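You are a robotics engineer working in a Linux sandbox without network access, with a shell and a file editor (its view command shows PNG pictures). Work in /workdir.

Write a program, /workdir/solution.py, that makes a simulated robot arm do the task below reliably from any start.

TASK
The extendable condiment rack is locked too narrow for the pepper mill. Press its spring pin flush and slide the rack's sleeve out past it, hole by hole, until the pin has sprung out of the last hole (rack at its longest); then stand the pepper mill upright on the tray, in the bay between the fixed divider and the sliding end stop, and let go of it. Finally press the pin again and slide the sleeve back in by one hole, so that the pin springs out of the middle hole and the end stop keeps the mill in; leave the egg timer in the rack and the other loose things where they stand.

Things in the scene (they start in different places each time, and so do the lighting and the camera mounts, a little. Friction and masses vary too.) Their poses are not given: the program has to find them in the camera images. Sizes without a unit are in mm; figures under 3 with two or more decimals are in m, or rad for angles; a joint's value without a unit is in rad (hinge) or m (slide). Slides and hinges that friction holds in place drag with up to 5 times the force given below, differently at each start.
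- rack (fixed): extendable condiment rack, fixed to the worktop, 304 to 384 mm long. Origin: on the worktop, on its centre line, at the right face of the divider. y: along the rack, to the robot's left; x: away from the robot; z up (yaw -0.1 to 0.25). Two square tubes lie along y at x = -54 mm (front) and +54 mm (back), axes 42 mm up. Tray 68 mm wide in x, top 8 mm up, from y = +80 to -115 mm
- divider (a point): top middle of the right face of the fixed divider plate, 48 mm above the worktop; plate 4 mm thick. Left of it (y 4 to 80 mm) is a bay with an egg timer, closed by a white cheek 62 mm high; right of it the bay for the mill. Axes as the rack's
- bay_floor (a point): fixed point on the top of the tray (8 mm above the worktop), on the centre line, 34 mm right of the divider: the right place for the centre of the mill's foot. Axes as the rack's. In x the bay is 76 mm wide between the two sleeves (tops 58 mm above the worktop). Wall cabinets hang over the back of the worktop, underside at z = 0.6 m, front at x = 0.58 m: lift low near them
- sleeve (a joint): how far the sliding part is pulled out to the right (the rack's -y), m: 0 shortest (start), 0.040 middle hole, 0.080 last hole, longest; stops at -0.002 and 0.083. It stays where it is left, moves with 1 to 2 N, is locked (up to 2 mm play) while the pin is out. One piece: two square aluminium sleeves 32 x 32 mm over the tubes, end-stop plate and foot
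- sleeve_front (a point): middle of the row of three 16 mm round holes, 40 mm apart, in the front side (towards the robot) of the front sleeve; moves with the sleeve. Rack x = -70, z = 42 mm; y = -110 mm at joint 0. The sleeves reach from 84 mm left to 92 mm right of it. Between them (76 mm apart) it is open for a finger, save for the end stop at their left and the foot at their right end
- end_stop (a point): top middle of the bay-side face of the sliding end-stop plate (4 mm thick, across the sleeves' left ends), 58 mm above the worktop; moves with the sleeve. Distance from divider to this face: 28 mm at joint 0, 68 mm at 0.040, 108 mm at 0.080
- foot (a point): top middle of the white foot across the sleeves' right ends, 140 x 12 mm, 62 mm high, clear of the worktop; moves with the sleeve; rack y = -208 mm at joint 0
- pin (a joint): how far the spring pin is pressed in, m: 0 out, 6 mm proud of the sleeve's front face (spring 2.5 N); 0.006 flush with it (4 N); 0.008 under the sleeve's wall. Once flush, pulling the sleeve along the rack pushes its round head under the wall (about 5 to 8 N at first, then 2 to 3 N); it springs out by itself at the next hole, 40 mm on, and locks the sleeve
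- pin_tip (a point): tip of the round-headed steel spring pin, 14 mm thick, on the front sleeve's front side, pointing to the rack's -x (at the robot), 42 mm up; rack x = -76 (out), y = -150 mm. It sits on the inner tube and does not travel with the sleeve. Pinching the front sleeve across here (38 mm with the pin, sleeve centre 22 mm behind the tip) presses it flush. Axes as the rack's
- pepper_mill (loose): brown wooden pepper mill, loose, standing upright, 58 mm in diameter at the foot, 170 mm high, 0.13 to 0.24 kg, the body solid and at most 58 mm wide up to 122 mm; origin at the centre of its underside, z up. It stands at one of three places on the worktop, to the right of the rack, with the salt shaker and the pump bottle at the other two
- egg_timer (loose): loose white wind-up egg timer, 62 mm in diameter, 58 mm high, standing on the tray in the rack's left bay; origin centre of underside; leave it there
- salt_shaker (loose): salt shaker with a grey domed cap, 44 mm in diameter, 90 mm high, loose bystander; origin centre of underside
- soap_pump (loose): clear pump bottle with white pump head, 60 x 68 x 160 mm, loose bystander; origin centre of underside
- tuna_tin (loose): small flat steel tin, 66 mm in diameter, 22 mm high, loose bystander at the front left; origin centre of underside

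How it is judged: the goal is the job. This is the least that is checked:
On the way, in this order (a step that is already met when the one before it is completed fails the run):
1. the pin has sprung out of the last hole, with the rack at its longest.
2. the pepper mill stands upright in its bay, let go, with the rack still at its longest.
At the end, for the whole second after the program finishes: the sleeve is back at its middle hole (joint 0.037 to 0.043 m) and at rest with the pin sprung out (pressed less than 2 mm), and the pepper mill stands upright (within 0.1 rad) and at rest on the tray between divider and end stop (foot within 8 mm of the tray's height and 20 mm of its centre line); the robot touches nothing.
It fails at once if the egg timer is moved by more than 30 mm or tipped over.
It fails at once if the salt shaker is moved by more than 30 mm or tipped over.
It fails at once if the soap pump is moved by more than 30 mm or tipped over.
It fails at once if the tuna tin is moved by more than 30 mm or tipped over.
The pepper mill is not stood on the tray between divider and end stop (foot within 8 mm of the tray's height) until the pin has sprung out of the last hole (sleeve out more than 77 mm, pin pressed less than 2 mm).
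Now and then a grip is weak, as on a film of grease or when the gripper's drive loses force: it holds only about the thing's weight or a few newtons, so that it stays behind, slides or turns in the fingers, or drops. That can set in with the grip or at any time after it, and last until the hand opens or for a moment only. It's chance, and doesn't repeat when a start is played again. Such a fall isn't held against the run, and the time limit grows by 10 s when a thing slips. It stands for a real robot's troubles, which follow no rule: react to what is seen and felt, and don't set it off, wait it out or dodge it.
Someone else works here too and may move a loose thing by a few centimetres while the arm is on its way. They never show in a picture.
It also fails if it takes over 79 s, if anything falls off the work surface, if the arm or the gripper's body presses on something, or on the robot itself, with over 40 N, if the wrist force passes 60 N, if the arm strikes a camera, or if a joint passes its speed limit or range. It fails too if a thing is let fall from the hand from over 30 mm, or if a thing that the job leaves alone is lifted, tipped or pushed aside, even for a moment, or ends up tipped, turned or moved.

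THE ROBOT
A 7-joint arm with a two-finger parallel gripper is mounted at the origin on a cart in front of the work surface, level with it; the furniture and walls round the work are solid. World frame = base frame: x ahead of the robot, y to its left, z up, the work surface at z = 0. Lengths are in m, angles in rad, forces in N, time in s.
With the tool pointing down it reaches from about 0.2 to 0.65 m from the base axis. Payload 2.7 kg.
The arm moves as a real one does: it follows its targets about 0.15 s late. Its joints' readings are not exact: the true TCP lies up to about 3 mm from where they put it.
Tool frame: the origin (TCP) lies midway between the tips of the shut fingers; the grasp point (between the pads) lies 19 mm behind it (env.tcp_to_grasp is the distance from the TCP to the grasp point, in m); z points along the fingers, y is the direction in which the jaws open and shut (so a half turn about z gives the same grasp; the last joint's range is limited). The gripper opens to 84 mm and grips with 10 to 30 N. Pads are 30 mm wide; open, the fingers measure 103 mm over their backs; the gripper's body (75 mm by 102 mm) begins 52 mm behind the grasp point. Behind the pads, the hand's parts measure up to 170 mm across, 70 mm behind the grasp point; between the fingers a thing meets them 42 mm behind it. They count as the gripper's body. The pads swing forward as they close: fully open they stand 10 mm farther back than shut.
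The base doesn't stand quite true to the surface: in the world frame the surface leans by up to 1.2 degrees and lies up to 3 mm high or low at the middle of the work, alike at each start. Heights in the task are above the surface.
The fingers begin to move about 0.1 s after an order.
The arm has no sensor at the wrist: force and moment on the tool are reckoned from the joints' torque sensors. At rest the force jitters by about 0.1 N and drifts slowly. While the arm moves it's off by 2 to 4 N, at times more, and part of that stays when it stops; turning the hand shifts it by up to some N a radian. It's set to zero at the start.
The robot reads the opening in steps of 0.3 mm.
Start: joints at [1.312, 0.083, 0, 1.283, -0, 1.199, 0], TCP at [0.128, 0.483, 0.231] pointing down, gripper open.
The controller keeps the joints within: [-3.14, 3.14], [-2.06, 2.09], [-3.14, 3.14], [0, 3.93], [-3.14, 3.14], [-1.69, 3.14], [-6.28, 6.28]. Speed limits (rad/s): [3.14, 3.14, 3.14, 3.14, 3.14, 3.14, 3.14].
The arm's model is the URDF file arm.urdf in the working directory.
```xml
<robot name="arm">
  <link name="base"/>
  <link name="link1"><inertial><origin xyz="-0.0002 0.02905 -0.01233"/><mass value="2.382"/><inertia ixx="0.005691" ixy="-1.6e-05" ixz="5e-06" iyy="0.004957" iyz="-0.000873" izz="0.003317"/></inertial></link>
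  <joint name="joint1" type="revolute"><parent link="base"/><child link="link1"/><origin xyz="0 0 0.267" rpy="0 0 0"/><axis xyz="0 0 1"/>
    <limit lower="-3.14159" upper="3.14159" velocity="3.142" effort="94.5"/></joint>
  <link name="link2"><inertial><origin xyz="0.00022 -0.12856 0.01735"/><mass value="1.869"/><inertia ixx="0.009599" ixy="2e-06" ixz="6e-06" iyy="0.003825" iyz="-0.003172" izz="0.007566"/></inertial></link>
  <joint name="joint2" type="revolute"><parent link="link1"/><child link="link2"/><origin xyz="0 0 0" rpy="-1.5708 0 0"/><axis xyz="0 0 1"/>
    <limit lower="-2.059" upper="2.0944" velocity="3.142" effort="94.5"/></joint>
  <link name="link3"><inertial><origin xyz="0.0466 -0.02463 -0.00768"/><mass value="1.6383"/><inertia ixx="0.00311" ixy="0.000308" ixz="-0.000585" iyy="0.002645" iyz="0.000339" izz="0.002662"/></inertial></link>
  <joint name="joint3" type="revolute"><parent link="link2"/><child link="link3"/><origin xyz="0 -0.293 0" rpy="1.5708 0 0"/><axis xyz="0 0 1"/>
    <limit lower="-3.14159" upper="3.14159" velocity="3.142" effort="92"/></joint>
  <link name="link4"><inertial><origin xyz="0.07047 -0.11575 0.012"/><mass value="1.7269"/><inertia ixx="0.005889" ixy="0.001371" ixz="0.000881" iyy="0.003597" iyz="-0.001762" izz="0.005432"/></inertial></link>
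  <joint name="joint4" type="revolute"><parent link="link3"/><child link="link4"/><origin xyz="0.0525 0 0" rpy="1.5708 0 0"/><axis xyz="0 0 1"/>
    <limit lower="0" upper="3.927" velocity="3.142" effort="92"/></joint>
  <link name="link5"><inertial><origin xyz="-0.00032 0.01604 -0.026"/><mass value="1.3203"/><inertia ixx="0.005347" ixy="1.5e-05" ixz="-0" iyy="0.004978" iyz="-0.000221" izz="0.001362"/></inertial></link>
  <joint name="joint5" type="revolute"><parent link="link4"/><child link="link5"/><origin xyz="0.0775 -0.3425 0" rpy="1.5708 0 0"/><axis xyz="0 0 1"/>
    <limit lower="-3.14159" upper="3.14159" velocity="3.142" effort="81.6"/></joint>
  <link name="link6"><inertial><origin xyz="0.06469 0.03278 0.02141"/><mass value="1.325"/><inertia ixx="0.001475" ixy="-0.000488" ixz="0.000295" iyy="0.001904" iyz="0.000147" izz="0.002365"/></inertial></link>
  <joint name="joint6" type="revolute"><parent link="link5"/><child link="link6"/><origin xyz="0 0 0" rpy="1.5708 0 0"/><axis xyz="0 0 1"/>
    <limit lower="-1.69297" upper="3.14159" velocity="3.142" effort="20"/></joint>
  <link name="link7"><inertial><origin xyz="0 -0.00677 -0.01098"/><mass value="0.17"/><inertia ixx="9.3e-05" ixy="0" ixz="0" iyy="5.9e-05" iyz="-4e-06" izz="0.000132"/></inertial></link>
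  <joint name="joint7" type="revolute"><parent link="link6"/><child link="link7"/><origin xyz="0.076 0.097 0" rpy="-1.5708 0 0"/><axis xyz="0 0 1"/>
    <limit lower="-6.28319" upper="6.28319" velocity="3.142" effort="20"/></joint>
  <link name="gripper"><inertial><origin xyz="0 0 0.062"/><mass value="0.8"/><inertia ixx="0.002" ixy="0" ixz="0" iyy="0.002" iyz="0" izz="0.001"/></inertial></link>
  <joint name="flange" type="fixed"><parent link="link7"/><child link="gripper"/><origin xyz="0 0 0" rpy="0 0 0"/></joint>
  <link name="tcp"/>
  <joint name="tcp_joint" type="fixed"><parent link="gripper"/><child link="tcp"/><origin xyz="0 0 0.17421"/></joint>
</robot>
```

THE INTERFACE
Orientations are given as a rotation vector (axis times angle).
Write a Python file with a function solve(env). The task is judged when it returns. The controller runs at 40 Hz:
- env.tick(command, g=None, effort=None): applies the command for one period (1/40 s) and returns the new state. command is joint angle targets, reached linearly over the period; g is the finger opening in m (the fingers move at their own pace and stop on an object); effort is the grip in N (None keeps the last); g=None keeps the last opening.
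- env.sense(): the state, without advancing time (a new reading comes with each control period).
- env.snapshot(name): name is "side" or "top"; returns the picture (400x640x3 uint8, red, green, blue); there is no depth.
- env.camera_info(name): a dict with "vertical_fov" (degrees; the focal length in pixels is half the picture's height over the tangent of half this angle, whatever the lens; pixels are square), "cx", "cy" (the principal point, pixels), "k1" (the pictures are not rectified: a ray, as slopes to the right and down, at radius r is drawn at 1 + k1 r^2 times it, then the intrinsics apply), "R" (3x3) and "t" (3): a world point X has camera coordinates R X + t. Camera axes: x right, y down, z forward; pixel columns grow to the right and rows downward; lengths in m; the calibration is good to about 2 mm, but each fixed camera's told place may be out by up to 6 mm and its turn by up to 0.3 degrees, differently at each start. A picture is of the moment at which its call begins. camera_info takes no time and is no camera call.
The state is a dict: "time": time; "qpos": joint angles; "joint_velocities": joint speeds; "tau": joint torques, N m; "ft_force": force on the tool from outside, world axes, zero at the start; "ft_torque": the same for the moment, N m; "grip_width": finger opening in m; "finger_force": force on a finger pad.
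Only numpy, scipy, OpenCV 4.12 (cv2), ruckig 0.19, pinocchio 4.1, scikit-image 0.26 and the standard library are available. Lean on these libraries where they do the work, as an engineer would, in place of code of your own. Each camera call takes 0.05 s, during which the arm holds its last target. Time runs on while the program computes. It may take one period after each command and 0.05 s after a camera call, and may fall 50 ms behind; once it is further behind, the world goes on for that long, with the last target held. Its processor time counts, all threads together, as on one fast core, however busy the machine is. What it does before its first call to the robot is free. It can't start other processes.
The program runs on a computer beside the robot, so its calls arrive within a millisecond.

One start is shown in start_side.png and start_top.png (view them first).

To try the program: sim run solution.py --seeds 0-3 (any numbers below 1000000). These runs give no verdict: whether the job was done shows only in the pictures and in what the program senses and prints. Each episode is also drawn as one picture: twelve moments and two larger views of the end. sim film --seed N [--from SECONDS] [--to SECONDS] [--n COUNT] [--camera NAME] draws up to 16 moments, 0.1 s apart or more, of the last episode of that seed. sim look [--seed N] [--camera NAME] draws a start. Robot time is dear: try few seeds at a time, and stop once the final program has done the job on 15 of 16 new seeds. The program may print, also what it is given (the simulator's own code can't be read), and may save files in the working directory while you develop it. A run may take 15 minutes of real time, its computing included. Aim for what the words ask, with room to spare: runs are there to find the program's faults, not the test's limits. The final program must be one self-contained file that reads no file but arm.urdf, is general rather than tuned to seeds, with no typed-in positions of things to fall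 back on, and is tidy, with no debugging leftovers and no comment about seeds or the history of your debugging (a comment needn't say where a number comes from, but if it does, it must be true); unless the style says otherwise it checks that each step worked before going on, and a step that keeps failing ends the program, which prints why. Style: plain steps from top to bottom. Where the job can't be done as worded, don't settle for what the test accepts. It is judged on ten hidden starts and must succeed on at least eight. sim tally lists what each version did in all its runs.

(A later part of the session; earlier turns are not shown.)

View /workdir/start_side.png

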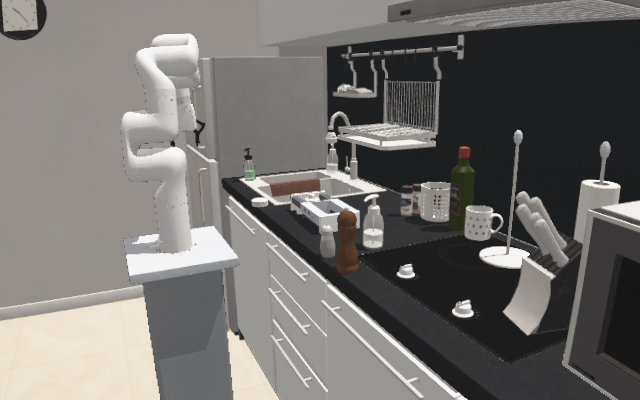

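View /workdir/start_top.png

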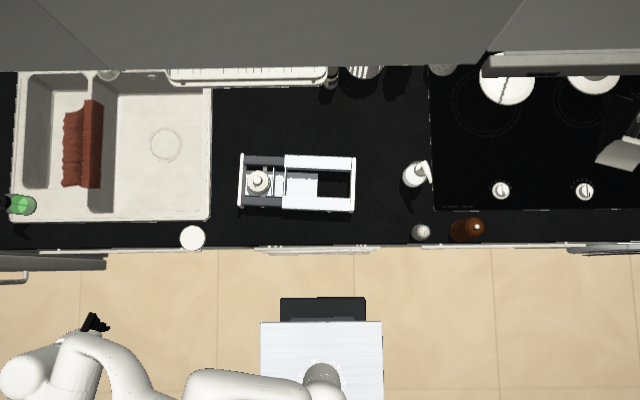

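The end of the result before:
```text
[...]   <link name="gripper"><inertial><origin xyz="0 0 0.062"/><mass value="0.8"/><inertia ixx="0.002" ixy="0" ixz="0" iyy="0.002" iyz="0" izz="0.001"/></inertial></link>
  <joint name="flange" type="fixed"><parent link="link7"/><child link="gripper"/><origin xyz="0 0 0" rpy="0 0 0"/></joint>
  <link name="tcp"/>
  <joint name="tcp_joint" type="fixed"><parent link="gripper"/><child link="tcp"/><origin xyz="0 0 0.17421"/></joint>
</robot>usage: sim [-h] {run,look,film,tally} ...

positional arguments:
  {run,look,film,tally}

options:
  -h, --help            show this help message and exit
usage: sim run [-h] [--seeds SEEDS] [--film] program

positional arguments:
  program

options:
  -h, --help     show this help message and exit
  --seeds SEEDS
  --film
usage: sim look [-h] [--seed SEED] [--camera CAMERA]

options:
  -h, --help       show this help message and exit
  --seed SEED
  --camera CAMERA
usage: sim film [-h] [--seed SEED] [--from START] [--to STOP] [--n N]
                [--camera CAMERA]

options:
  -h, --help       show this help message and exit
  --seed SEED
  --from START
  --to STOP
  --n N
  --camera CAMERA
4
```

```bash
cd /workdir; mkdir -p data; cat > cap.py <<'E'
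import numpy as np, cv2, pickle, time, os
def solve(env):
    d={}
    for n in ("top","side"):
        d[n]=env.snapshot(n); d[n+"2"]=env.snapshot(n); d[n+"_i"]=env.camera_info(n)
    d["s"]=env.sense()
    k=len(os.listdir("data"))
    pickle.dump(d,open("data/%d.pkl"%int(time.time()*1000),"wb"))
    print(d["top_i"],d["side_i"],d["s"],env.tcp_to_grasp,[a for a in dir(env) if a[0]!='_'])
E
time sim run cap.py --seeds 0-7; ls data pics; sim tally; python -c "import matplotlib; print(1)"
```

```text
seed 0: ran (1.5 s)
  peaks (forces smoothed over 0.04 s; joint_speed as a share of its limit): {'wrist_N': 0.01, 'joint_speed': 0.0}
  printed:
    {'vertical_fov': 42.07484650648565, 'cx': 317.51911464663795, 'cy': 198.19614978888674, 'k1': 0.014153094781671286, 'R': array([[ 2.65177577e-03, -9.99873158e-01, -1.57046580e-02],
           [-9.89078587e-01, -3.08163264e-04, -1.47388784e-01],
           [ 1.47365249e-01,  1.59239830e-02, -9.88953947e-01]]), 't': array([0.01662772, 0.49498318, 1.30657471])} {'vertical_fov': 45.621335105250104, 'cx': 316.44885577110693, 'cy': 200.28502918143565, 'k1': -0.13898586376261288, 'R': array([[ 0.90563304, -0.42318274, -0.02729758],
           [-0.1232731 , -0.2011259 , -0.97177781],
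           [ 0.40574935,  0.88343916, -0.23431331]]), 't': array([-0.43172245,  0.12130491,  1.40080429])} {'time': 0.2, 'qpos': array([ 1.31201664e+00,  8.33998309e-02, -1.09732061e-06,  1.28280220e+00,
            1.02845251e-05,  1.19939985e+00,  1.07678742e-05]), 'joint_velocities': array([-1.88754558e-04,  5.25693716e-04, -1.66294266e-04,  1.25241116e-03,
           -4.61993700e-04,  5.84098697e-04, -1.89085726e-05]), 'tau': array([-3.11348632e-02, -2.15432132e+01, -9.94955520e-02,  1.57531660e+01,
            5.84402002e-02, -1.48710931e+00,  8.56417182e-03]), 'ft_force': array([-0.13410652, -0.03373494, -0.15142058]), 'ft_torque': array([-0.00112889,  0.00156061,  0.00476444]), 'finger_force': 0.0, 'grip_width': 0.084075} 0.0187 ['IKError', 'camera_info', 'sense', 'snapshot', 'tcp_to_grasp', 'tick']
seed 1: ran (1.5 s)
  peaks (forces smoothed over 0.04 s; joint_speed as a share of its limit): {'wrist_N': 0.01, 'joint_speed': 0.0}
  printed:
    {'vertical_fov': 42.07484650648565, 'cx': 317.51911464663795, 'cy': 198.19614978888674, 'k1': 0.014153094781671286, 'R': array([[-0.01916999, -0.99972492, -0.01351255],
           [-0.99222263,  0.02068519, -0.12274519],
           [ 0.12299094,  0.01105443, -0.99234622]]), 't': array([0.00944272, 0.46179213, 1.31393064])} {'vertical_fov': 45.621335105250104, 'cx': 316.44885577110693, 'cy': 200.28502918143565, 'k1': -0.13898586376261288, 'R': array([[ 0.90954451, -0.41534316, -0.0147931 ],
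           [-0.12184964, -0.23246607, -0.96494155],
           [ 0.39734298,  0.87945982, -0.26204766]]), 't': array([-0.43925428,  0.10054356,  1.40106379])} {'time': 0.2, 'qpos': array([ 1.31199699e+00,  8.34149498e-02,  9.11152765e-06,  1.28280128e+00,
           -1.14572933e-05,  1.19939875e+00, -2.33944799e-06]), 'joint_velocities': array([ 1.40724453e-04, -2.56248308e-04,  5.14434006e-05,  5.78174642e-04,
           -3.21105349e-04, -4.98493093e-06, -1.89051341e-05]), 'tau': array([ -0.03020566, -21.5486035 ,  -0.09359732,  15.77644217,
             0.05719496,  -1.52423404,   0.02528336]), 'ft_force': array([-0.04348474, -0.04113516, -0.1071578 ]), 'ft_torque': array([-0.0011884 , -0.00661551,  0.00793497]), 'finger_force': 0.0, 'grip_width': 0.084075} 0.0187 ['IKError', 'camera_info', 'sense', 'snapshot', 'tcp_to_grasp', 'tick']
seed 2: ran (1.5 s)
  peaks (forces smoothed over 0.04 s; joint_speed as a share of its limit): {'wrist_N': 0.01, 'joint_speed': 0.0}
  printed:
    {'vertical_fov': 42.07484650648565, 'cx': 317.51911464663795, 'cy': 198.19614978888674, 'k1': 0.014153094781671286, 'R': array([[-0.02913902, -0.99926722, -0.0248181 ],
           [-0.9892301 ,  0.03239146, -0.1427396 ],
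           [ 0.1434389 ,  0.02039152, -0.98944907]]), 't': array([0.02007012, 0.47896708, 1.33458733])} {'vertical_fov': 45.621335105250104, 'cx': 316.44885577110693, 'cy': 200.28502918143565, 'k1': -0.13898586376261288, 'R': array([[ 0.91103539, -0.41171507, -0.02247707],
           [-0.11557435, -0.20265344, -0.97240637],
           [ 0.3957993 ,  0.88849439, -0.23220816]]), 't': array([-0.43727137,  0.14108042,  1.40098965])} {'time': 0.2, 'qpos': array([1.31201137e+00, 8.33925898e-02, 1.16492120e-06, 1.28278998e+00,
           6.88093525e-06, 1.19940178e+00, 1.76178730e-06]), 'joint_velocities': array([ 6.83233436e-04,  3.44866578e-04, -5.08461398e-04,  1.42718605e-04,
           -3.14001803e-05,  3.81187027e-04, -3.88535438e-05]), 'tau': array([ -0.03478812, -21.51167781,  -0.10948031,  15.75427278,
             0.05720652,  -1.50683428,  -0.02477253]), 'ft_force': array([-0.06047103, -0.12495957, -0.15167111]), 'ft_torque': array([0.00351236, 0.00017974, 0.00389323]), 'finger_force': 0.0, 'grip_width': 0.084075} 0.0187 ['IKError', 'camera_info', 'sense', 'snapshot', 'tcp_to_grasp', 'tick']
seed 3: ran (1.5 s)
  peaks (forces smoothed over 0.04 s; joint_speed as a share of its limit): {'wrist_N': 0.01, 'joint_speed': 0.0}
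  printed:
    {'vertical_fov': 42.07484650648565, 'cx': 317.51911464663795, 'cy': 198.19614978888674, 'k1': 0.014153094781671286, 'R': array([[-0.01237801, -0.99967933, -0.02209133],
           [-0.99139485,  0.0151488 , -0.13002598],
           [ 0.13031895,  0.02029177, -0.99126445]]), 't': array([0.01127116, 0.47600904, 1.33383912])} {'vertical_fov': 45.621335105250104, 'cx': 316.44885577110693, 'cy': 200.28502918143565, 'k1': -0.13898586376261288, 'R': array([[ 0.91045107, -0.41285956,  0.02501661],
           [-0.08126624, -0.23785901, -0.96789405],
           [ 0.40555473,  0.87918717, -0.25011054]]), 't': array([-0.44038062,  0.08892944,  1.40805797])} {'time': 0.2, 'qpos': array([ 1.31200011e+00,  8.34105140e-02, -3.95634924e-06,  1.28278965e+00,
            1.61370766e-06,  1.19939525e+00, -6.18160536e-06]), 'joint_velocities': array([ 4.09883758e-04,  5.33149823e-04, -6.99022677e-05, -6.60209133e-04,
           -2.65870437e-05,  8.56188433e-04,  3.49293051e-04]), 'tau': array([-5.74538203e-02, -2.15518493e+01, -8.44236193e-02,  1.57323046e+01,
            7.18425589e-02, -1.55757001e+00, -1.15723264e-02]), 'ft_force': array([-0.00671406, -0.09345367,  0.01986572]), 'ft_torque': array([0.00067872, 0.01247141, 0.00817921]), 'finger_force': 0.0, 'grip_width': 0.084075} 0.0187 ['IKError', 'camera_info', 'sense', 'snapshot', 'tcp_to_grasp', 'tick']
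seed 4: ran (1.5 s)
  peaks (forces smoothed over 0.04 s; joint_speed as a share of its limit): {'wrist_N': 0.01, 'joint_speed': 0.0}
  printed:
    {'vertical_fov': 42.07484650648565, 'cx': 317.51911464663795, 'cy': 198.19614978888674, 'k1': 0.014153094781671286, 'R': array([[-0.03267223, -0.99937253, -0.01367748],
           [-0.98826627,  0.03434602, -0.14882921],
           [ 0.14920559,  0.00865441, -0.98876832]]), 't': array([0.01197308, 0.49803449, 1.29754551])} {'vertical_fov': 45.621335105250104, 'cx': 316.44885577110693, 'cy': 200.28502918143565, 'k1': -0.13898586376261288, 'R': array([[ 0.90732682, -0.42010631,  0.01639271],
           [-0.08762943, -0.22710476, -0.96991985],
           [ 0.41119231,  0.87859781, -0.24287191]]), 't': array([-0.44998793,  0.11509773,  1.39663854])} {'time': 0.2, 'qpos': array([ 1.31199666e+00,  8.33952490e-02,  5.41284491e-06,  1.28279339e+00,
           -1.64285850e-05,  1.19940177e+00, -5.59150712e-06]), 'joint_velocities': array([-3.29873279e-04,  2.19488573e-05, -8.78340760e-04, -1.93917120e-04,
            3.11045115e-04,  4.10885622e-04,  5.76526178e-05]), 'tau': array([-4.43852921e-03, -2.15314692e+01, -6.45925464e-02,  1.57444008e+01,
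            8.09377369e-02, -1.52805809e+00,  5.97058046e-02]), 'ft_force': array([ 0.09760031,  0.00151698, -0.11265307]), 'ft_torque': array([ 0.00192662,  0.00269737, -0.00097106]), 'finger_force': 0.0, 'grip_width': 0.084075} 0.0187 ['IKError', 'camera_info', 'sense', 'snapshot', 'tcp_to_grasp', 'tick']
seed 5: ran (1.5 s)
  peaks (forces smoothed over 0.04 s; joint_speed as a share of its limit): {'wrist_N': 0.01, 'joint_speed': 0.0}
  printed:
    {'vertical_fov': 42.07484650648565, 'cx': 317.51911464663795, 'cy': 198.19614978888674, 'k1': 0.014153094781671286, 'R': array([[-0.01969797, -0.99966678, -0.016683  ],
           [-0.98774317,  0.0220418 , -0.15452376],
           [ 0.15483999,  0.01343471, -0.98784821]]), 't': array([0.01181364, 0.48467752, 1.32823325])} {'vertical_fov': 45.621335105250104, 'cx': 316.44885577110693, 'cy': 200.28502918143565, 'k1': -0.13898586376261288, 'R': array([[ 0.91753388, -0.39690267, -0.02449207],
           [-0.11630125, -0.20893995, -0.97098822],
           [ 0.38027044,  0.89376304, -0.23786976]]), 't': array([-0.42239057,  0.12219729,  1.40873261])} {'time': 0.2, 'qpos': array([ 1.31200331e+00,  8.34052820e-02,  1.57411482e-06,  1.28279090e+00,
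           -1.25391133e-05,  1.19940482e+00,  5.73286978e-06]), 'joint_velocities': array([ 0.00048394,  0.0003691 , -0.0005715 , -0.00023338, -0.00103529,
            0.0002367 ,  0.00019594]), 'tau': array([-3.41237998e-02, -2.15271169e+01, -2.21220927e-02,  1.57733122e+01,
            3.79338864e-02, -1.52762168e+00,  3.87559257e-03]), 'ft_force': array([-0.02934262, -0.05770977,  0.08336238]), 'ft_torque': array([-0.00662307, -0.00459294,  0.00286029]), 'finger_force': 0.0, 'grip_width': 0.084075} 0.0187 ['IKError', 'camera_info', 'sense', 'snapshot', 'tcp_to_grasp', 'tick']
seed 6: ran (1.5 s)
  peaks (forces smoothed over 0.04 s; joint_speed as a share of its limit): {'wrist_N': 0.01, 'joint_speed': 0.0}
  printed:
    {'vertical_fov': 42.07484650648565, 'cx': 317.51911464663795, 'cy': 198.19614978888674, 'k1': 0.014153094781671286, 'R': array([[ 0.02375572, -0.99953215, -0.01926523],
           [-0.98985371, -0.02081657, -0.1405571 ],
           [ 0.1400903 ,  0.02240879, -0.98988512]]), 't': array([-0.01537976,  0.47255513,  1.33515376])} {'vertical_fov': 45.621335105250104, 'cx': 316.44885577110693, 'cy': 200.28502918143565, 'k1': -0.13898586376261288, 'R': array([[ 0.91157748, -0.41112533,  0.00156626],
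           [-0.10025257, -0.22597884, -0.96895974],
           [ 0.39871783,  0.88312486, -0.24721359]]), 't': array([-0.43128508,  0.11155258,  1.41453623])} {'time': 0.2, 'qpos': array([ 1.31199669e+00,  8.34071240e-02, -4.55770195e-06,  1.28281106e+00,
            1.14809577e-06,  1.19941236e+00,  7.37932903e-06]), 'joint_velocities': array([-3.43841934e-04,  2.47597977e-04, -4.78909828e-06, -3.69142126e-04,
           -8.08557001e-04,  5.38315209e-04,  1.56883234e-04]), 'tau': array([-1.65129483e-03, -2.15546241e+01, -8.03013096e-02,  1.57676942e+01,
            8.43119998e-02, -1.52652941e+00, -4.95950780e-03]), 'ft_force': array([ 0.04834477, -0.07506354, -0.11593143]), 'ft_torque': array([-0.00595517, -0.00118671, -0.00586268]), 'finger_force': 0.0, 'grip_width': 0.084075} 0.0187 ['IKError', 'camera_info', 'sense', 'snapshot', 'tcp_to_grasp', 'tick']
seed 7: ran (1.5 s)
  peaks (forces smoothed over 0.04 s; joint_speed as a share of its limit): {'wrist_N': 0.01, 'joint_speed': 0.0}
  printed:
    {'vertical_fov': 42.07484650648565, 'cx': 317.51911464663795, 'cy': 198.19614978888674, 'k1': 0.014153094781671286, 'R': array([[-0.01572742, -0.99984786,  0.00754331],
           [-0.99135781,  0.0146103 , -0.13036959],
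           [ 0.13023955, -0.0095285 , -0.99143677]]), 't': array([-0.01120561,  0.47260206,  1.30706428])} {'vertical_fov': 45.621335105250104, 'cx': 316.44885577110693, 'cy': 200.28502918143565, 'k1': -0.13898586376261288, 'R': array([[ 0.91423299, -0.4048423 ,  0.01675533],
           [-0.07648383, -0.21303239, -0.97404693],
           [ 0.39790483,  0.88922433, -0.22572513]]), 't': array([-0.43307501,  0.10346535,  1.41859634])} {'time': 0.2, 'qpos': array([ 1.31199654e+00,  8.34010461e-02, -1.91249551e-05,  1.28279728e+00,
           -1.51337514e-05,  1.19940985e+00, -2.39986216e-06]), 'joint_velocities': array([-6.13314017e-04,  7.94519824e-04, -1.03313091e-04, -2.98934468e-04,
            8.47573329e-05,  5.60634860e-05, -2.37062851e-04]), 'tau': array([-4.62506677e-02, -2.15392338e+01, -9.14746150e-02,  1.57391139e+01,
            4.37466727e-02, -1.55029165e+00,  5.44284664e-03]), 'ft_force': array([-0.02418203, -0.13232945,  0.04286823]), 'ft_torque': array([ 7.11682627e-03, -4.63768579e-03, -6.11308150e-05]), 'finger_force': 0.0, 'grip_width': 0.084075} 0.0187 ['IKError', 'camera_info', 'sense', 'snapshot', 'tcp_to_grasp', 'tick']
8 run
data:
1799216911566.pkl
1799216911601.pkl
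1799216911961.pkl
1799216913595.pkl
1799216927790.pkl
1799216928014.pkl
1799216928532.pkl
1799216932352.pkl

pics:
version 1, cap.py: 8 runs, on seeds 0-7; peak wrist force 0 N, highest fall 0 mm, largest shift of a thing to be left alone 0 mm
The program as it stands hasn't run.

real	0m44.079s
user	0m0.048s
sys	0m0.008s
Traceback (most recent call last):
  File "<string>", line 1, in <module>
    import matplotlib; print(1)
    ^^^^^^^^^^^^^^^^^
ModuleNotFoundError: No module named 'matplotlib'
```

```bash
cd /workdir; cat > v.py <<'E'
import pickle,glob,cv2,numpy as np
D=[pickle.load(open(f,'rb')) for f in sorted(glob.glob('data/*.pkl'))]
def sv(n,im): cv2.imwrite('pics/'+n+'.png',np.ascontiguousarray(im[...,::-1]))
def up(im,k,i=cv2.INTER_CUBIC): return cv2.resize(im,None,fx=k,fy=k,interpolation=i)
if __name__=="__main__":
  sv('tops',np.vstack([np.hstack([up(d['top'][110:280,160:540],2) for d in D[i:i+2]]) for i in range(0,8,2)]))
  sv('sides',np.vstack([np.hstack([up(d['side'][160:300,220:460],3) for d in D[i:i+2]]) for i in range(0,8,2)]))
  sv('z',np.vstack([up(D[0]['top'][135:235,215:385],8),up(D[0]['side'][170:260,250:420],8)]))
  for d in D: print(-d['top_i']['R'].T@d['top_i']['t'],-d['side_i']['R'].T@d['side_i']['t'], (d['top'].astype(float)-d['top2']).std())
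E
python v.py
```

View /workdir/pics/tops.png

View /workdir/pics/sides.png

View /workdir/pics/z.png

```text
[ 0.29698946 -0.00402773  1.36535832] [-0.16243968 -1.39582529  0.43432353] 0.9332277388566773
[ 0.29822792 -0.02300937  1.38432984] [-0.1628726  -1.39860917  0.44926125] 0.8760075690689053
[ 0.29678005 -0.01463689  1.36068447] [-0.14493035 -1.3912476   0.45766621] 0.9385819945428717
[ 0.28296174 -0.02267329  1.38937187] [-0.13983575 -1.39621223  0.45268015] 0.8375393634823495
[ 0.28108371 -0.03545477  1.38777353] [-0.15966762 -1.40131581  0.45845805] 0.8074641534806921
[ 0.27330599 -0.01671789  1.38718412] [-0.13393002 -1.40118918  0.4434018 ] 0.8679762739658828
[ 0.29898083 -0.01636943  1.35725774] [-0.15591496 -1.3899871   0.45821637] 0.8820687189788657
[ 0.29811005 -0.00565441  1.35756905] [-0.16062145 -1.41473599  0.42824926] 0.9102447296188365
```

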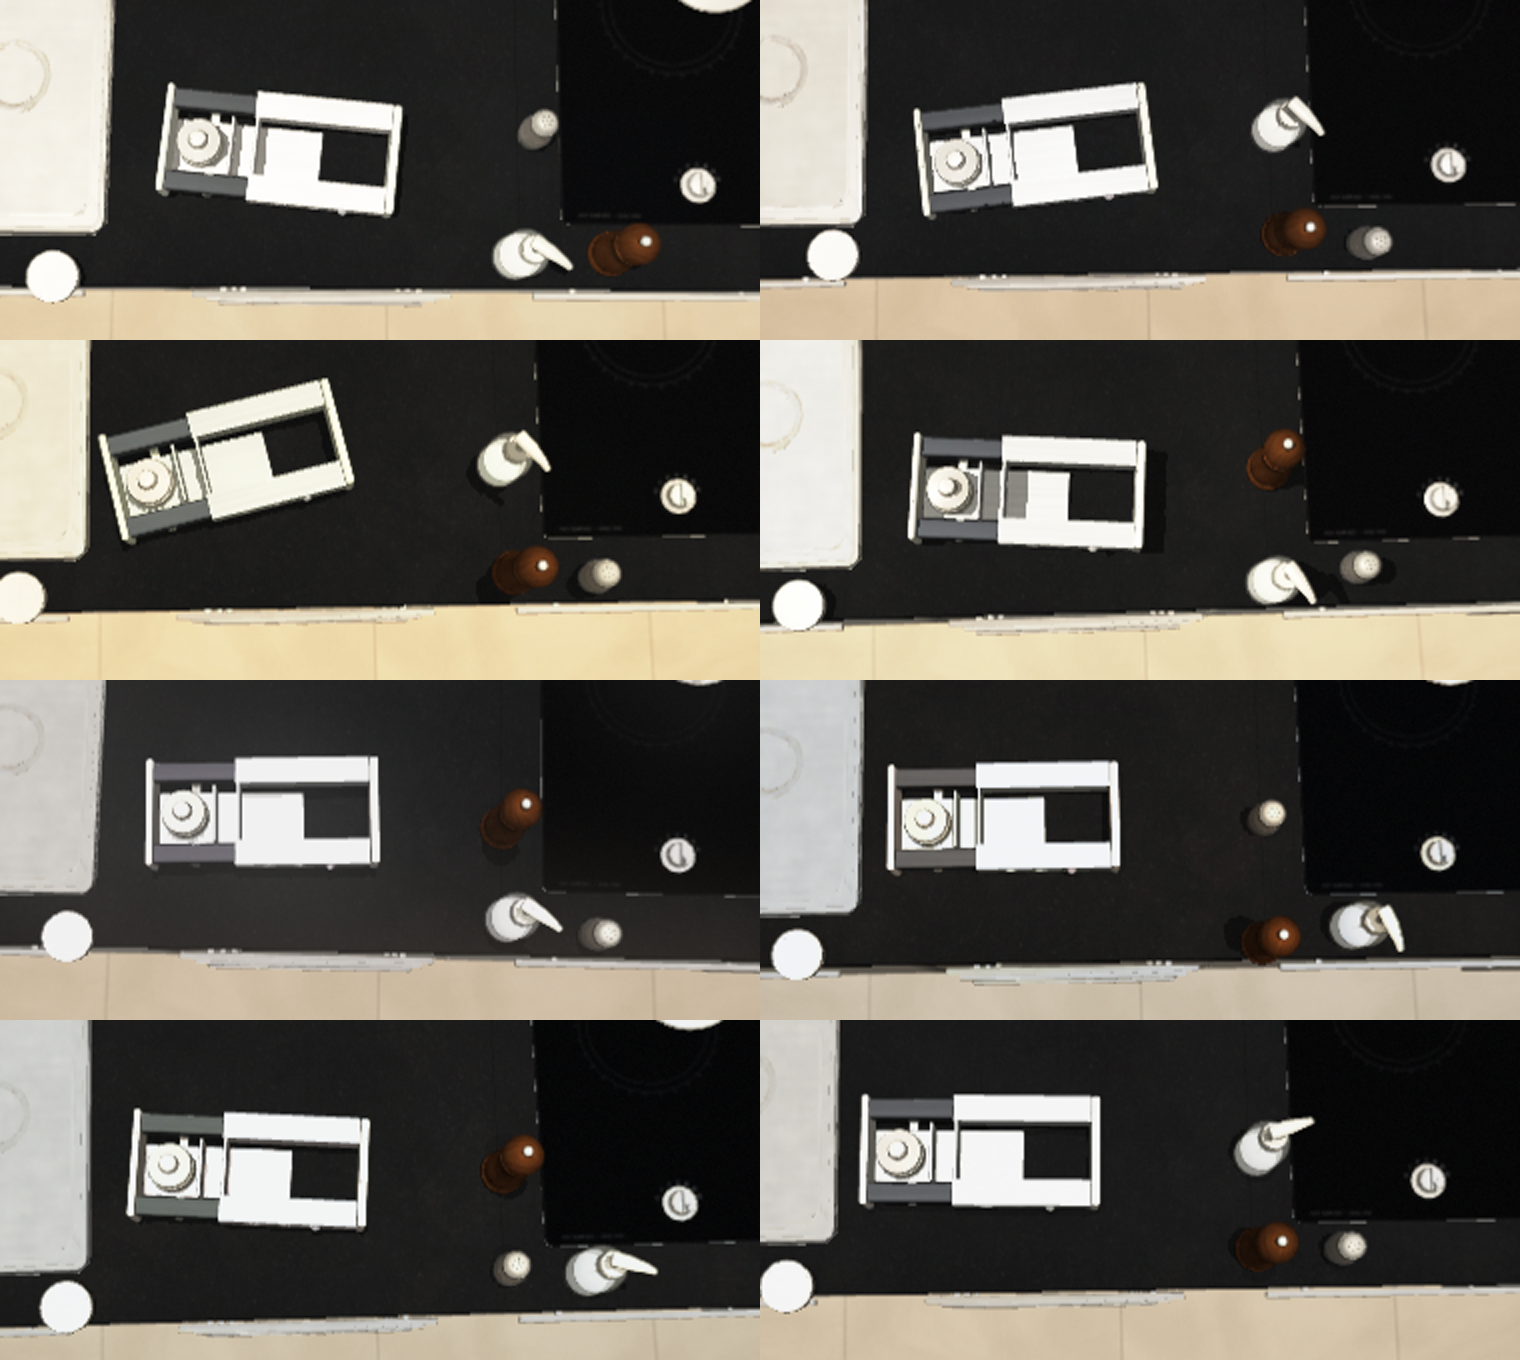

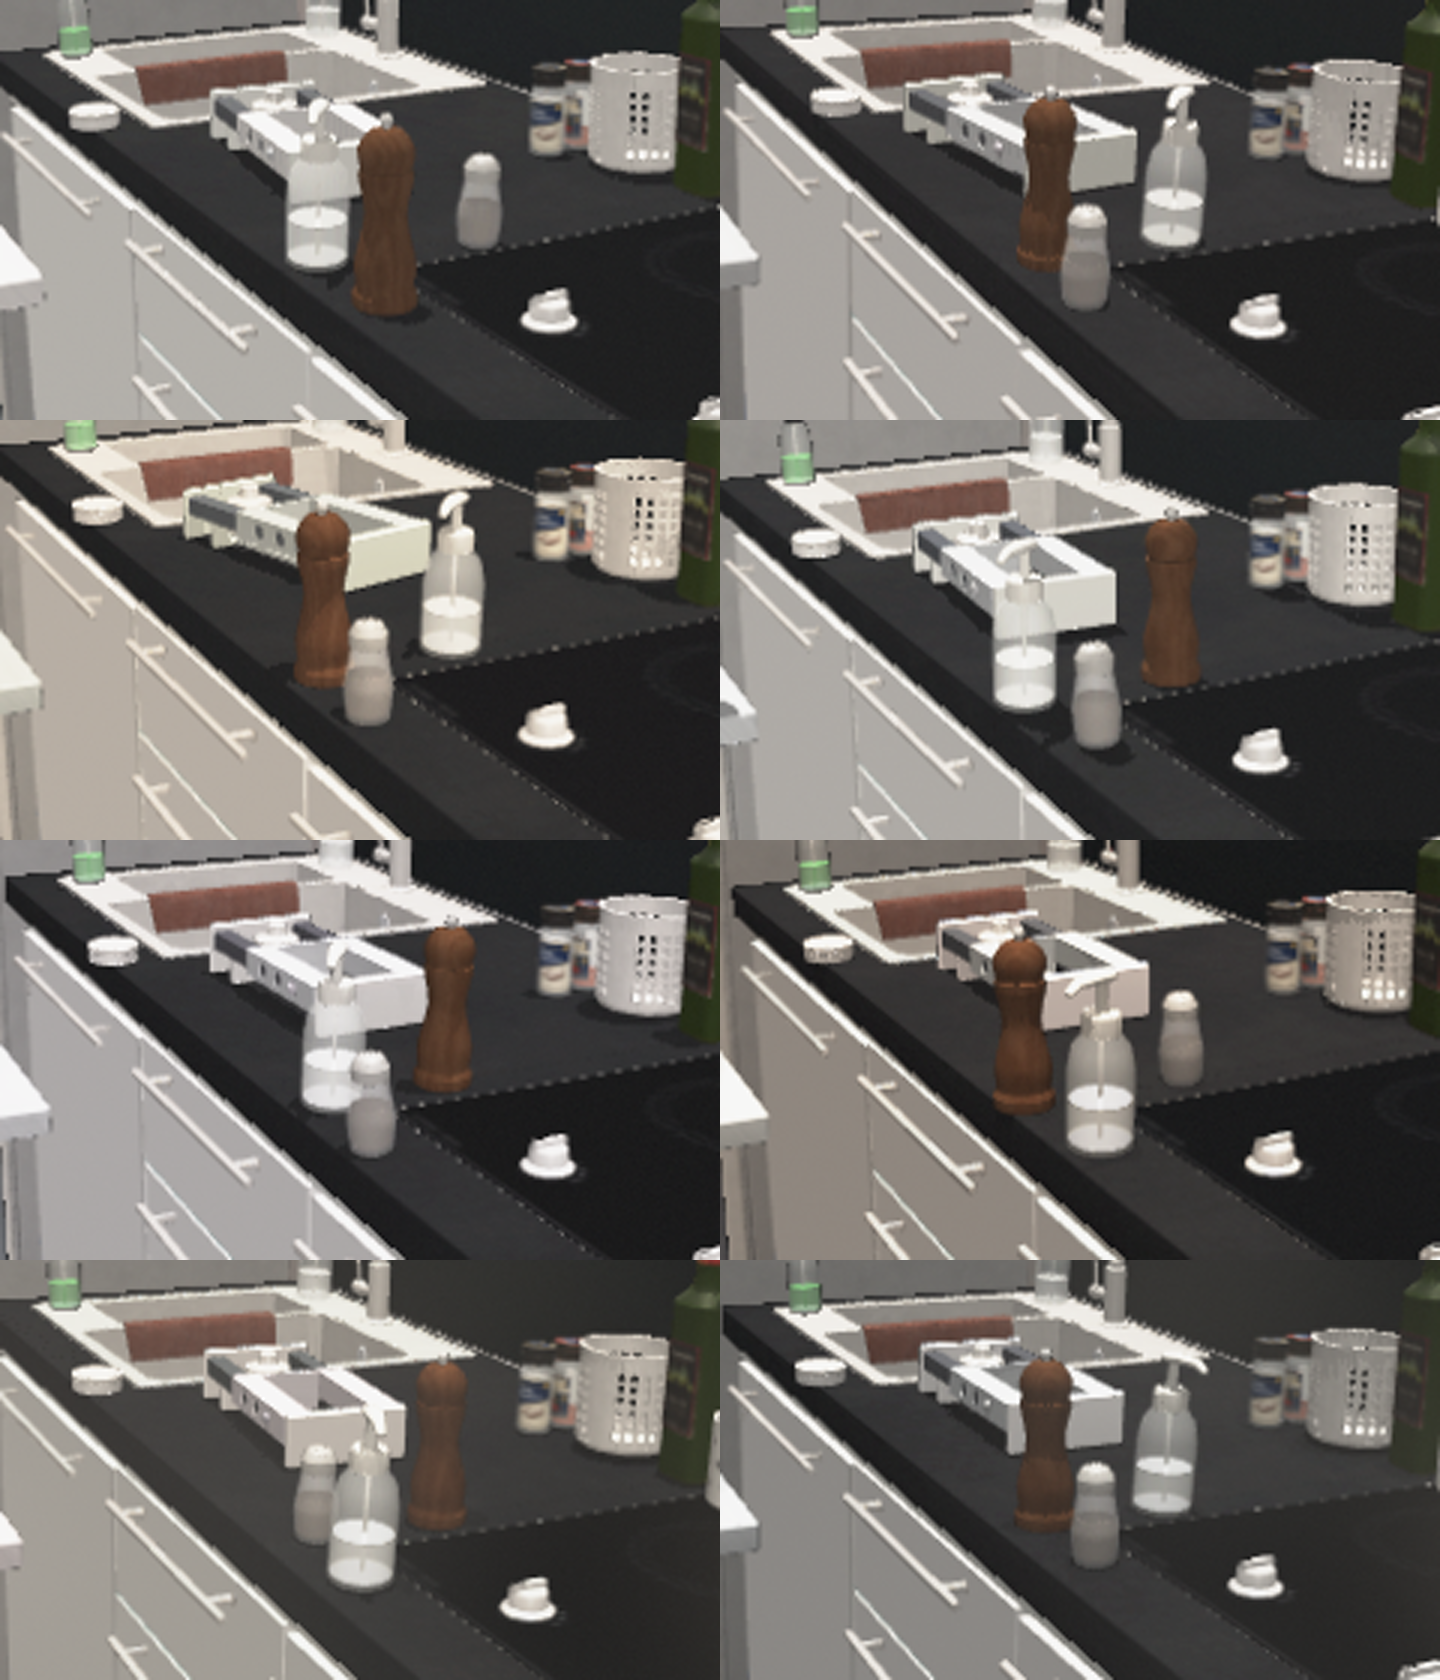

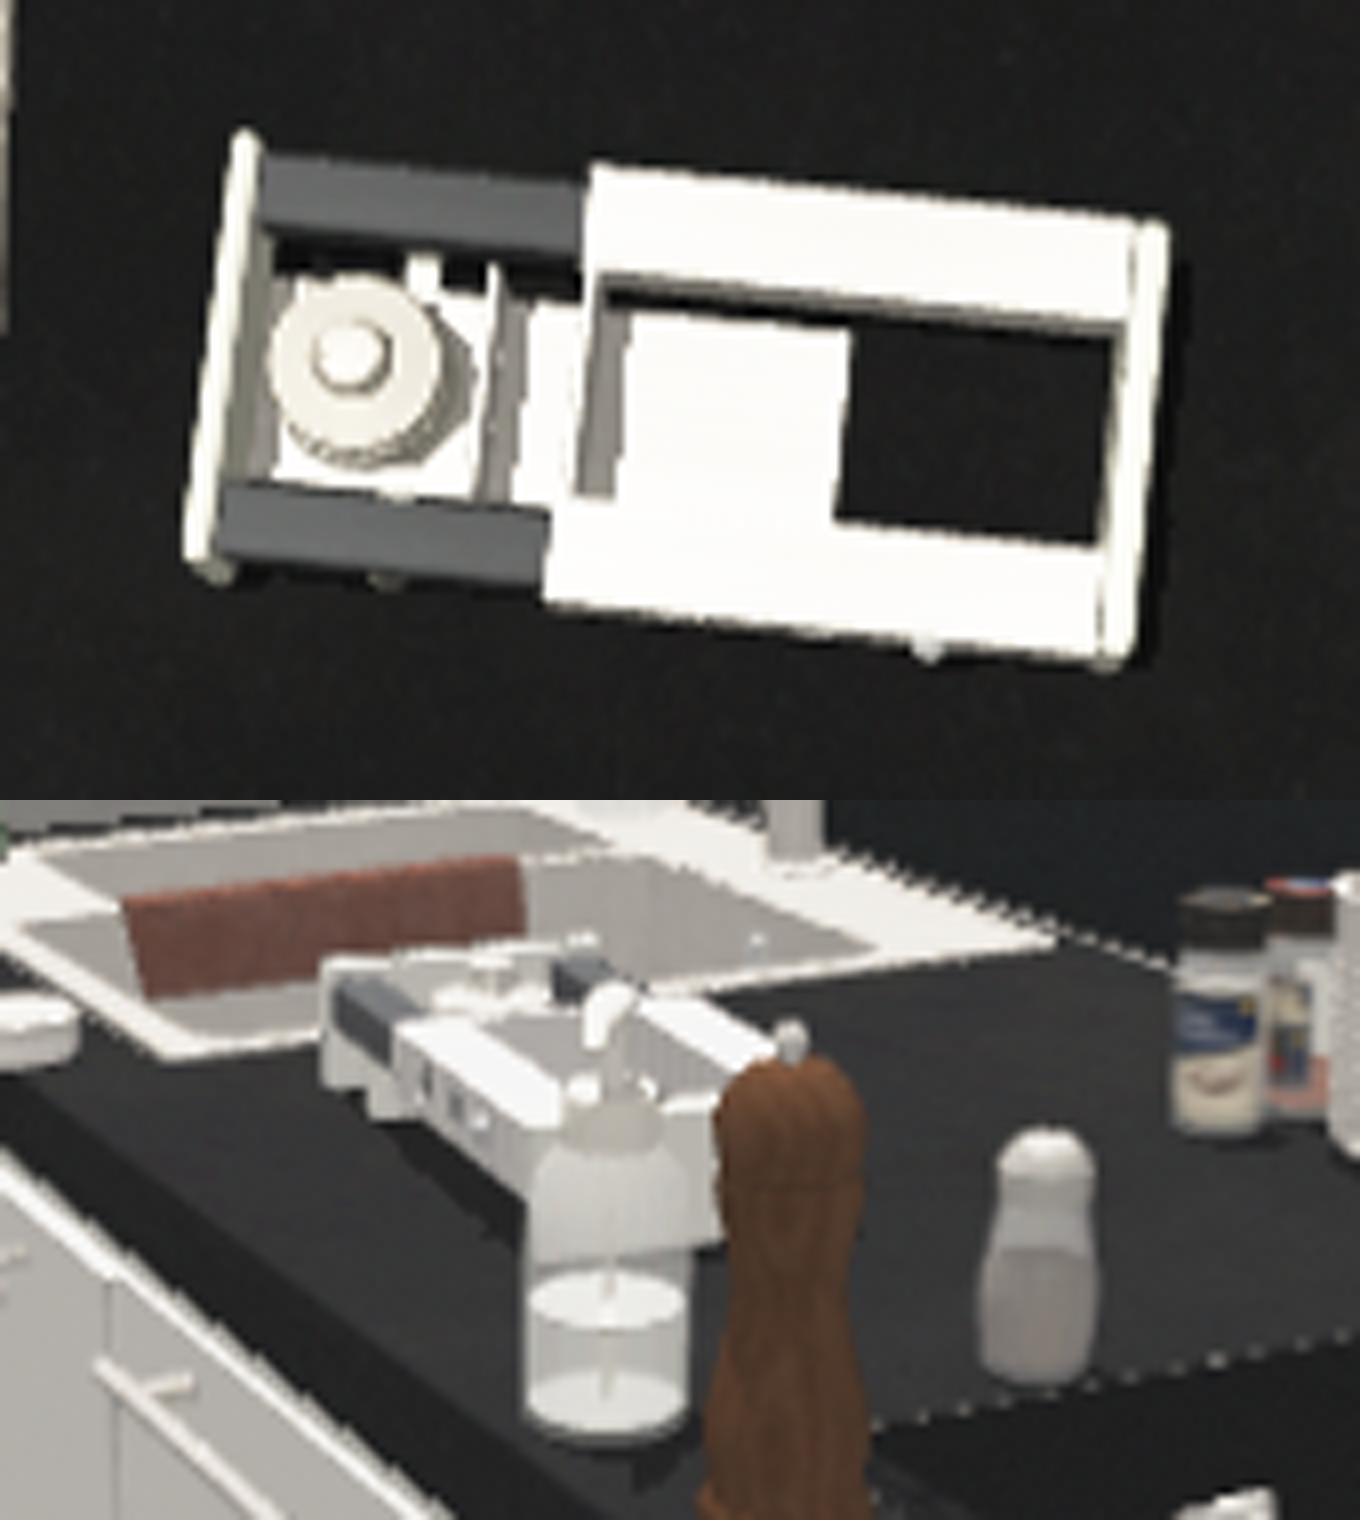

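```bash
cd /workdir; cat > p.py <<'E'
import cv2, numpy as np
from scipy.ndimage import map_coordinates
from scipy.optimize import least_squares
MM=1e-3
def rot_z(a):
    c,s=np.cos(a),np.sin(a); return np.array([[c,-s,0],[s,c,0],[0,0,1.]])
class Camera:
    def __init__(s,info):
        s.R,s.t=np.array(info['R']),np.array(info['t']); s.k1=info['k1']; s.c=np.array([info['cx'],info['cy']])
        s.f=200/np.tan(np.radians(info['vertical_fov'])/2)
    def project(s,X):
        P=X@s.R.T+s.t; u=P[...,:2]/P[...,2:]
        return s.c+s.f*u*(1+s.k1*(u*u).sum(-1,keepdims=True))
    def locate(s,px,z):
        d=(np.asarray(px,float)-s.c)/s.f; u=d
        for _ in range(5): u=d/(1+s.k1*(u*u).sum(-1,keepdims=True))
        ray=np.concatenate([u,np.ones_like(u[...,:1])],-1)@s.R; o=-s.R.T@s.t
        return o+ray*(z-o[2])/ray[...,2:]
def ortho(cam,img,org,yaw,xs,ys,z):
    X,Y=np.meshgrid(xs,ys,indexing='ij'); P=np.stack([X,Y,np.full_like(X,z)],-1)@rot_z(yaw).T+org
    px=cam.project(P).astype(np.float32); return cv2.remap(img,px[...,0],px[...,1],cv2.INTER_LINEAR)
def coarse(cam,gray):
    xs=np.arange(.22,.65,.003); ys=np.arange(-.35,.42,.003)
    V=ortho(cam,gray,np.zeros(3),0,xs,ys,.058)
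    X,Y=np.meshgrid(np.arange(-40,41)*3.,np.arange(-84,45)*3.,indexing='ij'); best=(-1,)
    for yaw in np.arange(-.16,.32,.03):
        x=np.cos(yaw)*X+np.sin(yaw)*Y; y=-np.sin(yaw)*X+np.cos(yaw)*Y
        T=(abs(x)<70)&(y>-214)&(y<90)&~((abs(x)<38)&(y<-115)&(y>-202))&~((abs(x)>38)&(y>-26)&(y<80))
        r=cv2.matchTemplate(V,T.astype(np.float32),cv2.TM_CCOEFF_NORMED); _,sc,_,(j,i)=cv2.minMaxLoc(r)
        if sc>best[0]: best=(sc,xs[i+40],ys[j+84],yaw)
    return best
# start, end (mm), outward normal, moves with sleeve
EDGES=[((70,-35,58),(70,-195,58),(1,0,0),1),((-38,-130,58),(-38,-192,58),(1,0,0),1),((-70,-35,58),(-70,-135,58),(-1,0,0),1),
 ((-60,-214,62),(60,-214,62),(0,-1,0),1),((-60,90,62),(60,90,62),(0,1,0),0),((44,-26,58),(62,-26,58),(0,1,0),1),((-44,-26,58),(-62,-26,58),(0,1,0),1),((-25,-115,8),(20,-115,8),(0,-1,0),0)]
def edge_pts(cam,gray,pose,e,s=0):
    a,b,n,m=e; R=rot_z(pose[2]); o=np.array([pose[0],pose[1],0])
    P=np.linspace(a,b,int(np.linalg.norm(np.subtract(a,b))/3))*MM-[0,m*s,0]; d=np.arange(-8,8.1,.5)*MM
    Q=P[:,None]+d[:,None]*np.array(n); px=cam.project(Q@R.T+o)
    I=map_coordinates(gray,[px[...,1],px[...,0]],order=1)
    g=np.clip(I[:,:-1]-I[:,1:],0,None)**2; off=(g*(d[1:]+d[:-1])/2).sum(1)/(g.sum(1)+1e-6)
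    return (P+off[:,None]*np.array(n))@R.T+o,off
if __name__=="__main__":
    from v import *
    outs=[];ms=[]
    for d in D:
        cam=Camera(d['top_i']); gray=d['top'].mean(2).astype(np.float32)
        sc,*pose=coarse(cam,gray); p0=pose
        for it in range(3):
            pts=[edge_pts(cam,gray,pose,e)[0] for e in EDGES]
            def res(p): return [(((q-[p[0],p[1],0])@rot_z(p[2])-np.array(e[0])*MM)@e[2])/MM for q,e in zip(pts,EDGES)]
            pose=least_squares(lambda p:np.concatenate([r-(r.mean() if i in(1,5,6,7) else 0) for i,r in enumerate(res(p))]),pose).x
        print(round(sc,2),np.round(p0,3),pose.round(4),[round(float(r.mean()),1) for r in res(pose)],[round(float(r.std()),1) for r in res(pose)])
        outs.append(ortho(cam,d['top'],np.array([*pose[:2],0]),pose[2],np.arange(.1,-.1,-.0005),np.arange(.11,-.25,-.0005),.058))
        for n in('top','side'):
            im=d[n].astype(int); m=(im[...,0]>1.3*im[...,1])&(im[...,0]-im[...,2]>14)
            x=d[n].copy(); x[m]=(0,255,0)
            if n=='top':
                k,l,st,c=cv2.connectedComponentsWithStats(m.astype(np.uint8)); i=[i for i in range(1,k) if c[i,0]>330 and st[i,4]>200][0]
                print('  mill',cam.locate(c[i],.1).round(3),st[i])
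            ms.append(up(x[150:290,370:510] if n=='top' else x[160:300,280:420],2))
    sv('o',np.vstack([np.hstack(outs[i:i+2]) for i in range(0,8,2)]))
    sv('m',np.vstack([np.hstack(ms[i:i+4]) for i in range(0,16,4)]))
    sv('z',np.hstack([up(D[i]['side'][180:280,300:400],8) for i in (3,5)]))
E
python p.py
```

View /workdir/pics/m.png

View /workdir/pics/z.png

```text
0.88 [ 0.529  0.127 -0.07 ] [ 0.5353  0.1254 -0.0945] [1.1, 0.9, 1.7, -0.6, -0.6, -0.3, 0.0, -1.0] [0.4, 0.2, 0.7, 0.4, 0.5, 0.5, 0.5, 0.4]
  mill [ 0.398 -0.355  0.1  ] [453 221  38  27 696]
0.91 [0.502 0.118 0.11 ] [0.5037 0.1185 0.1077] [0.7, 0.6, 1.2, -0.8, -0.8, -0.6, -0.3, -1.1] [0.4, 0.3, 0.4, 0.4, 0.4, 0.5, 0.6, 0.4]
  mill [ 0.395 -0.263  0.1  ] [410 214  33  24 574]
0.81 [0.517 0.172 0.26 ] [0.5207 0.1729 0.2332] [0.7, 0.8, 1.1, -1.0, -1.0, -0.7, -0.4, -1.4] [0.4, 0.2, 0.4, 0.4, 0.3, 0.6, 0.5, 0.4]
  mill [ 0.384 -0.251  0.1  ] [406 213  34  25 608]
0.86 [ 0.517  0.13  -0.07 ] [ 0.518   0.1287 -0.0671] [0.8, 0.4, 1.3, -0.4, -0.4, -0.3, -0.2, -1.4] [0.4, 0.3, 0.3, 0.4, 0.5, 0.3, 0.3, 0.3]
  mill [ 0.535 -0.248  0.1  ] [403 154  30  31 593]
0.9 [0.523 0.127 0.05 ] [0.5263 0.1278 0.0405] [0.7, -0.2, 1.1, -0.7, -0.7, -0.9, -0.5, -0.5] [0.5, 0.2, 0.5, 0.3, 0.2, 0.4, 0.3, 0.2]
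  mill [ 0.517 -0.249  0.1  ] [400 164  31  31 594]
0.84 [0.529 0.157 0.05 ] [ 5.384e-01  1.566e-01 -5.000e-04] [0.6, 0.7, 1.0, -1.4, -1.4, -0.2, 0.3, -1.9] [0.5, 0.3, 1.1, 0.4, 0.2, 0.0, 0.0, 0.5]
  mill [ 0.366 -0.237  0.1  ] [401 228  30  24 525]
0.85 [ 0.529  0.142 -0.01 ] [ 0.5409  0.1405 -0.077 ] [0.5, 1.1, 0.9, -1.5, -1.5, -0.9, -0.2, -1.4] [0.3, 0.3, 0.5, 0.4, 0.4, 0.3, 0.6, 0.5]
  mill [ 0.521 -0.246  0.1  ] [400 167  32  30 606]
0.84 [ 0.529  0.163 -0.01 ] [ 0.5322  0.1637 -0.0161] [0.9, 0.7, 1.5, -0.9, -0.9, -1.4, -0.5, -0.5] [0.5, 0.2, 0.6, 0.1, 0.4, 0.1, 0.1, 0.2]
  mill [ 0.4   -0.248  0.1  ] [398 211  32  25 567]
```

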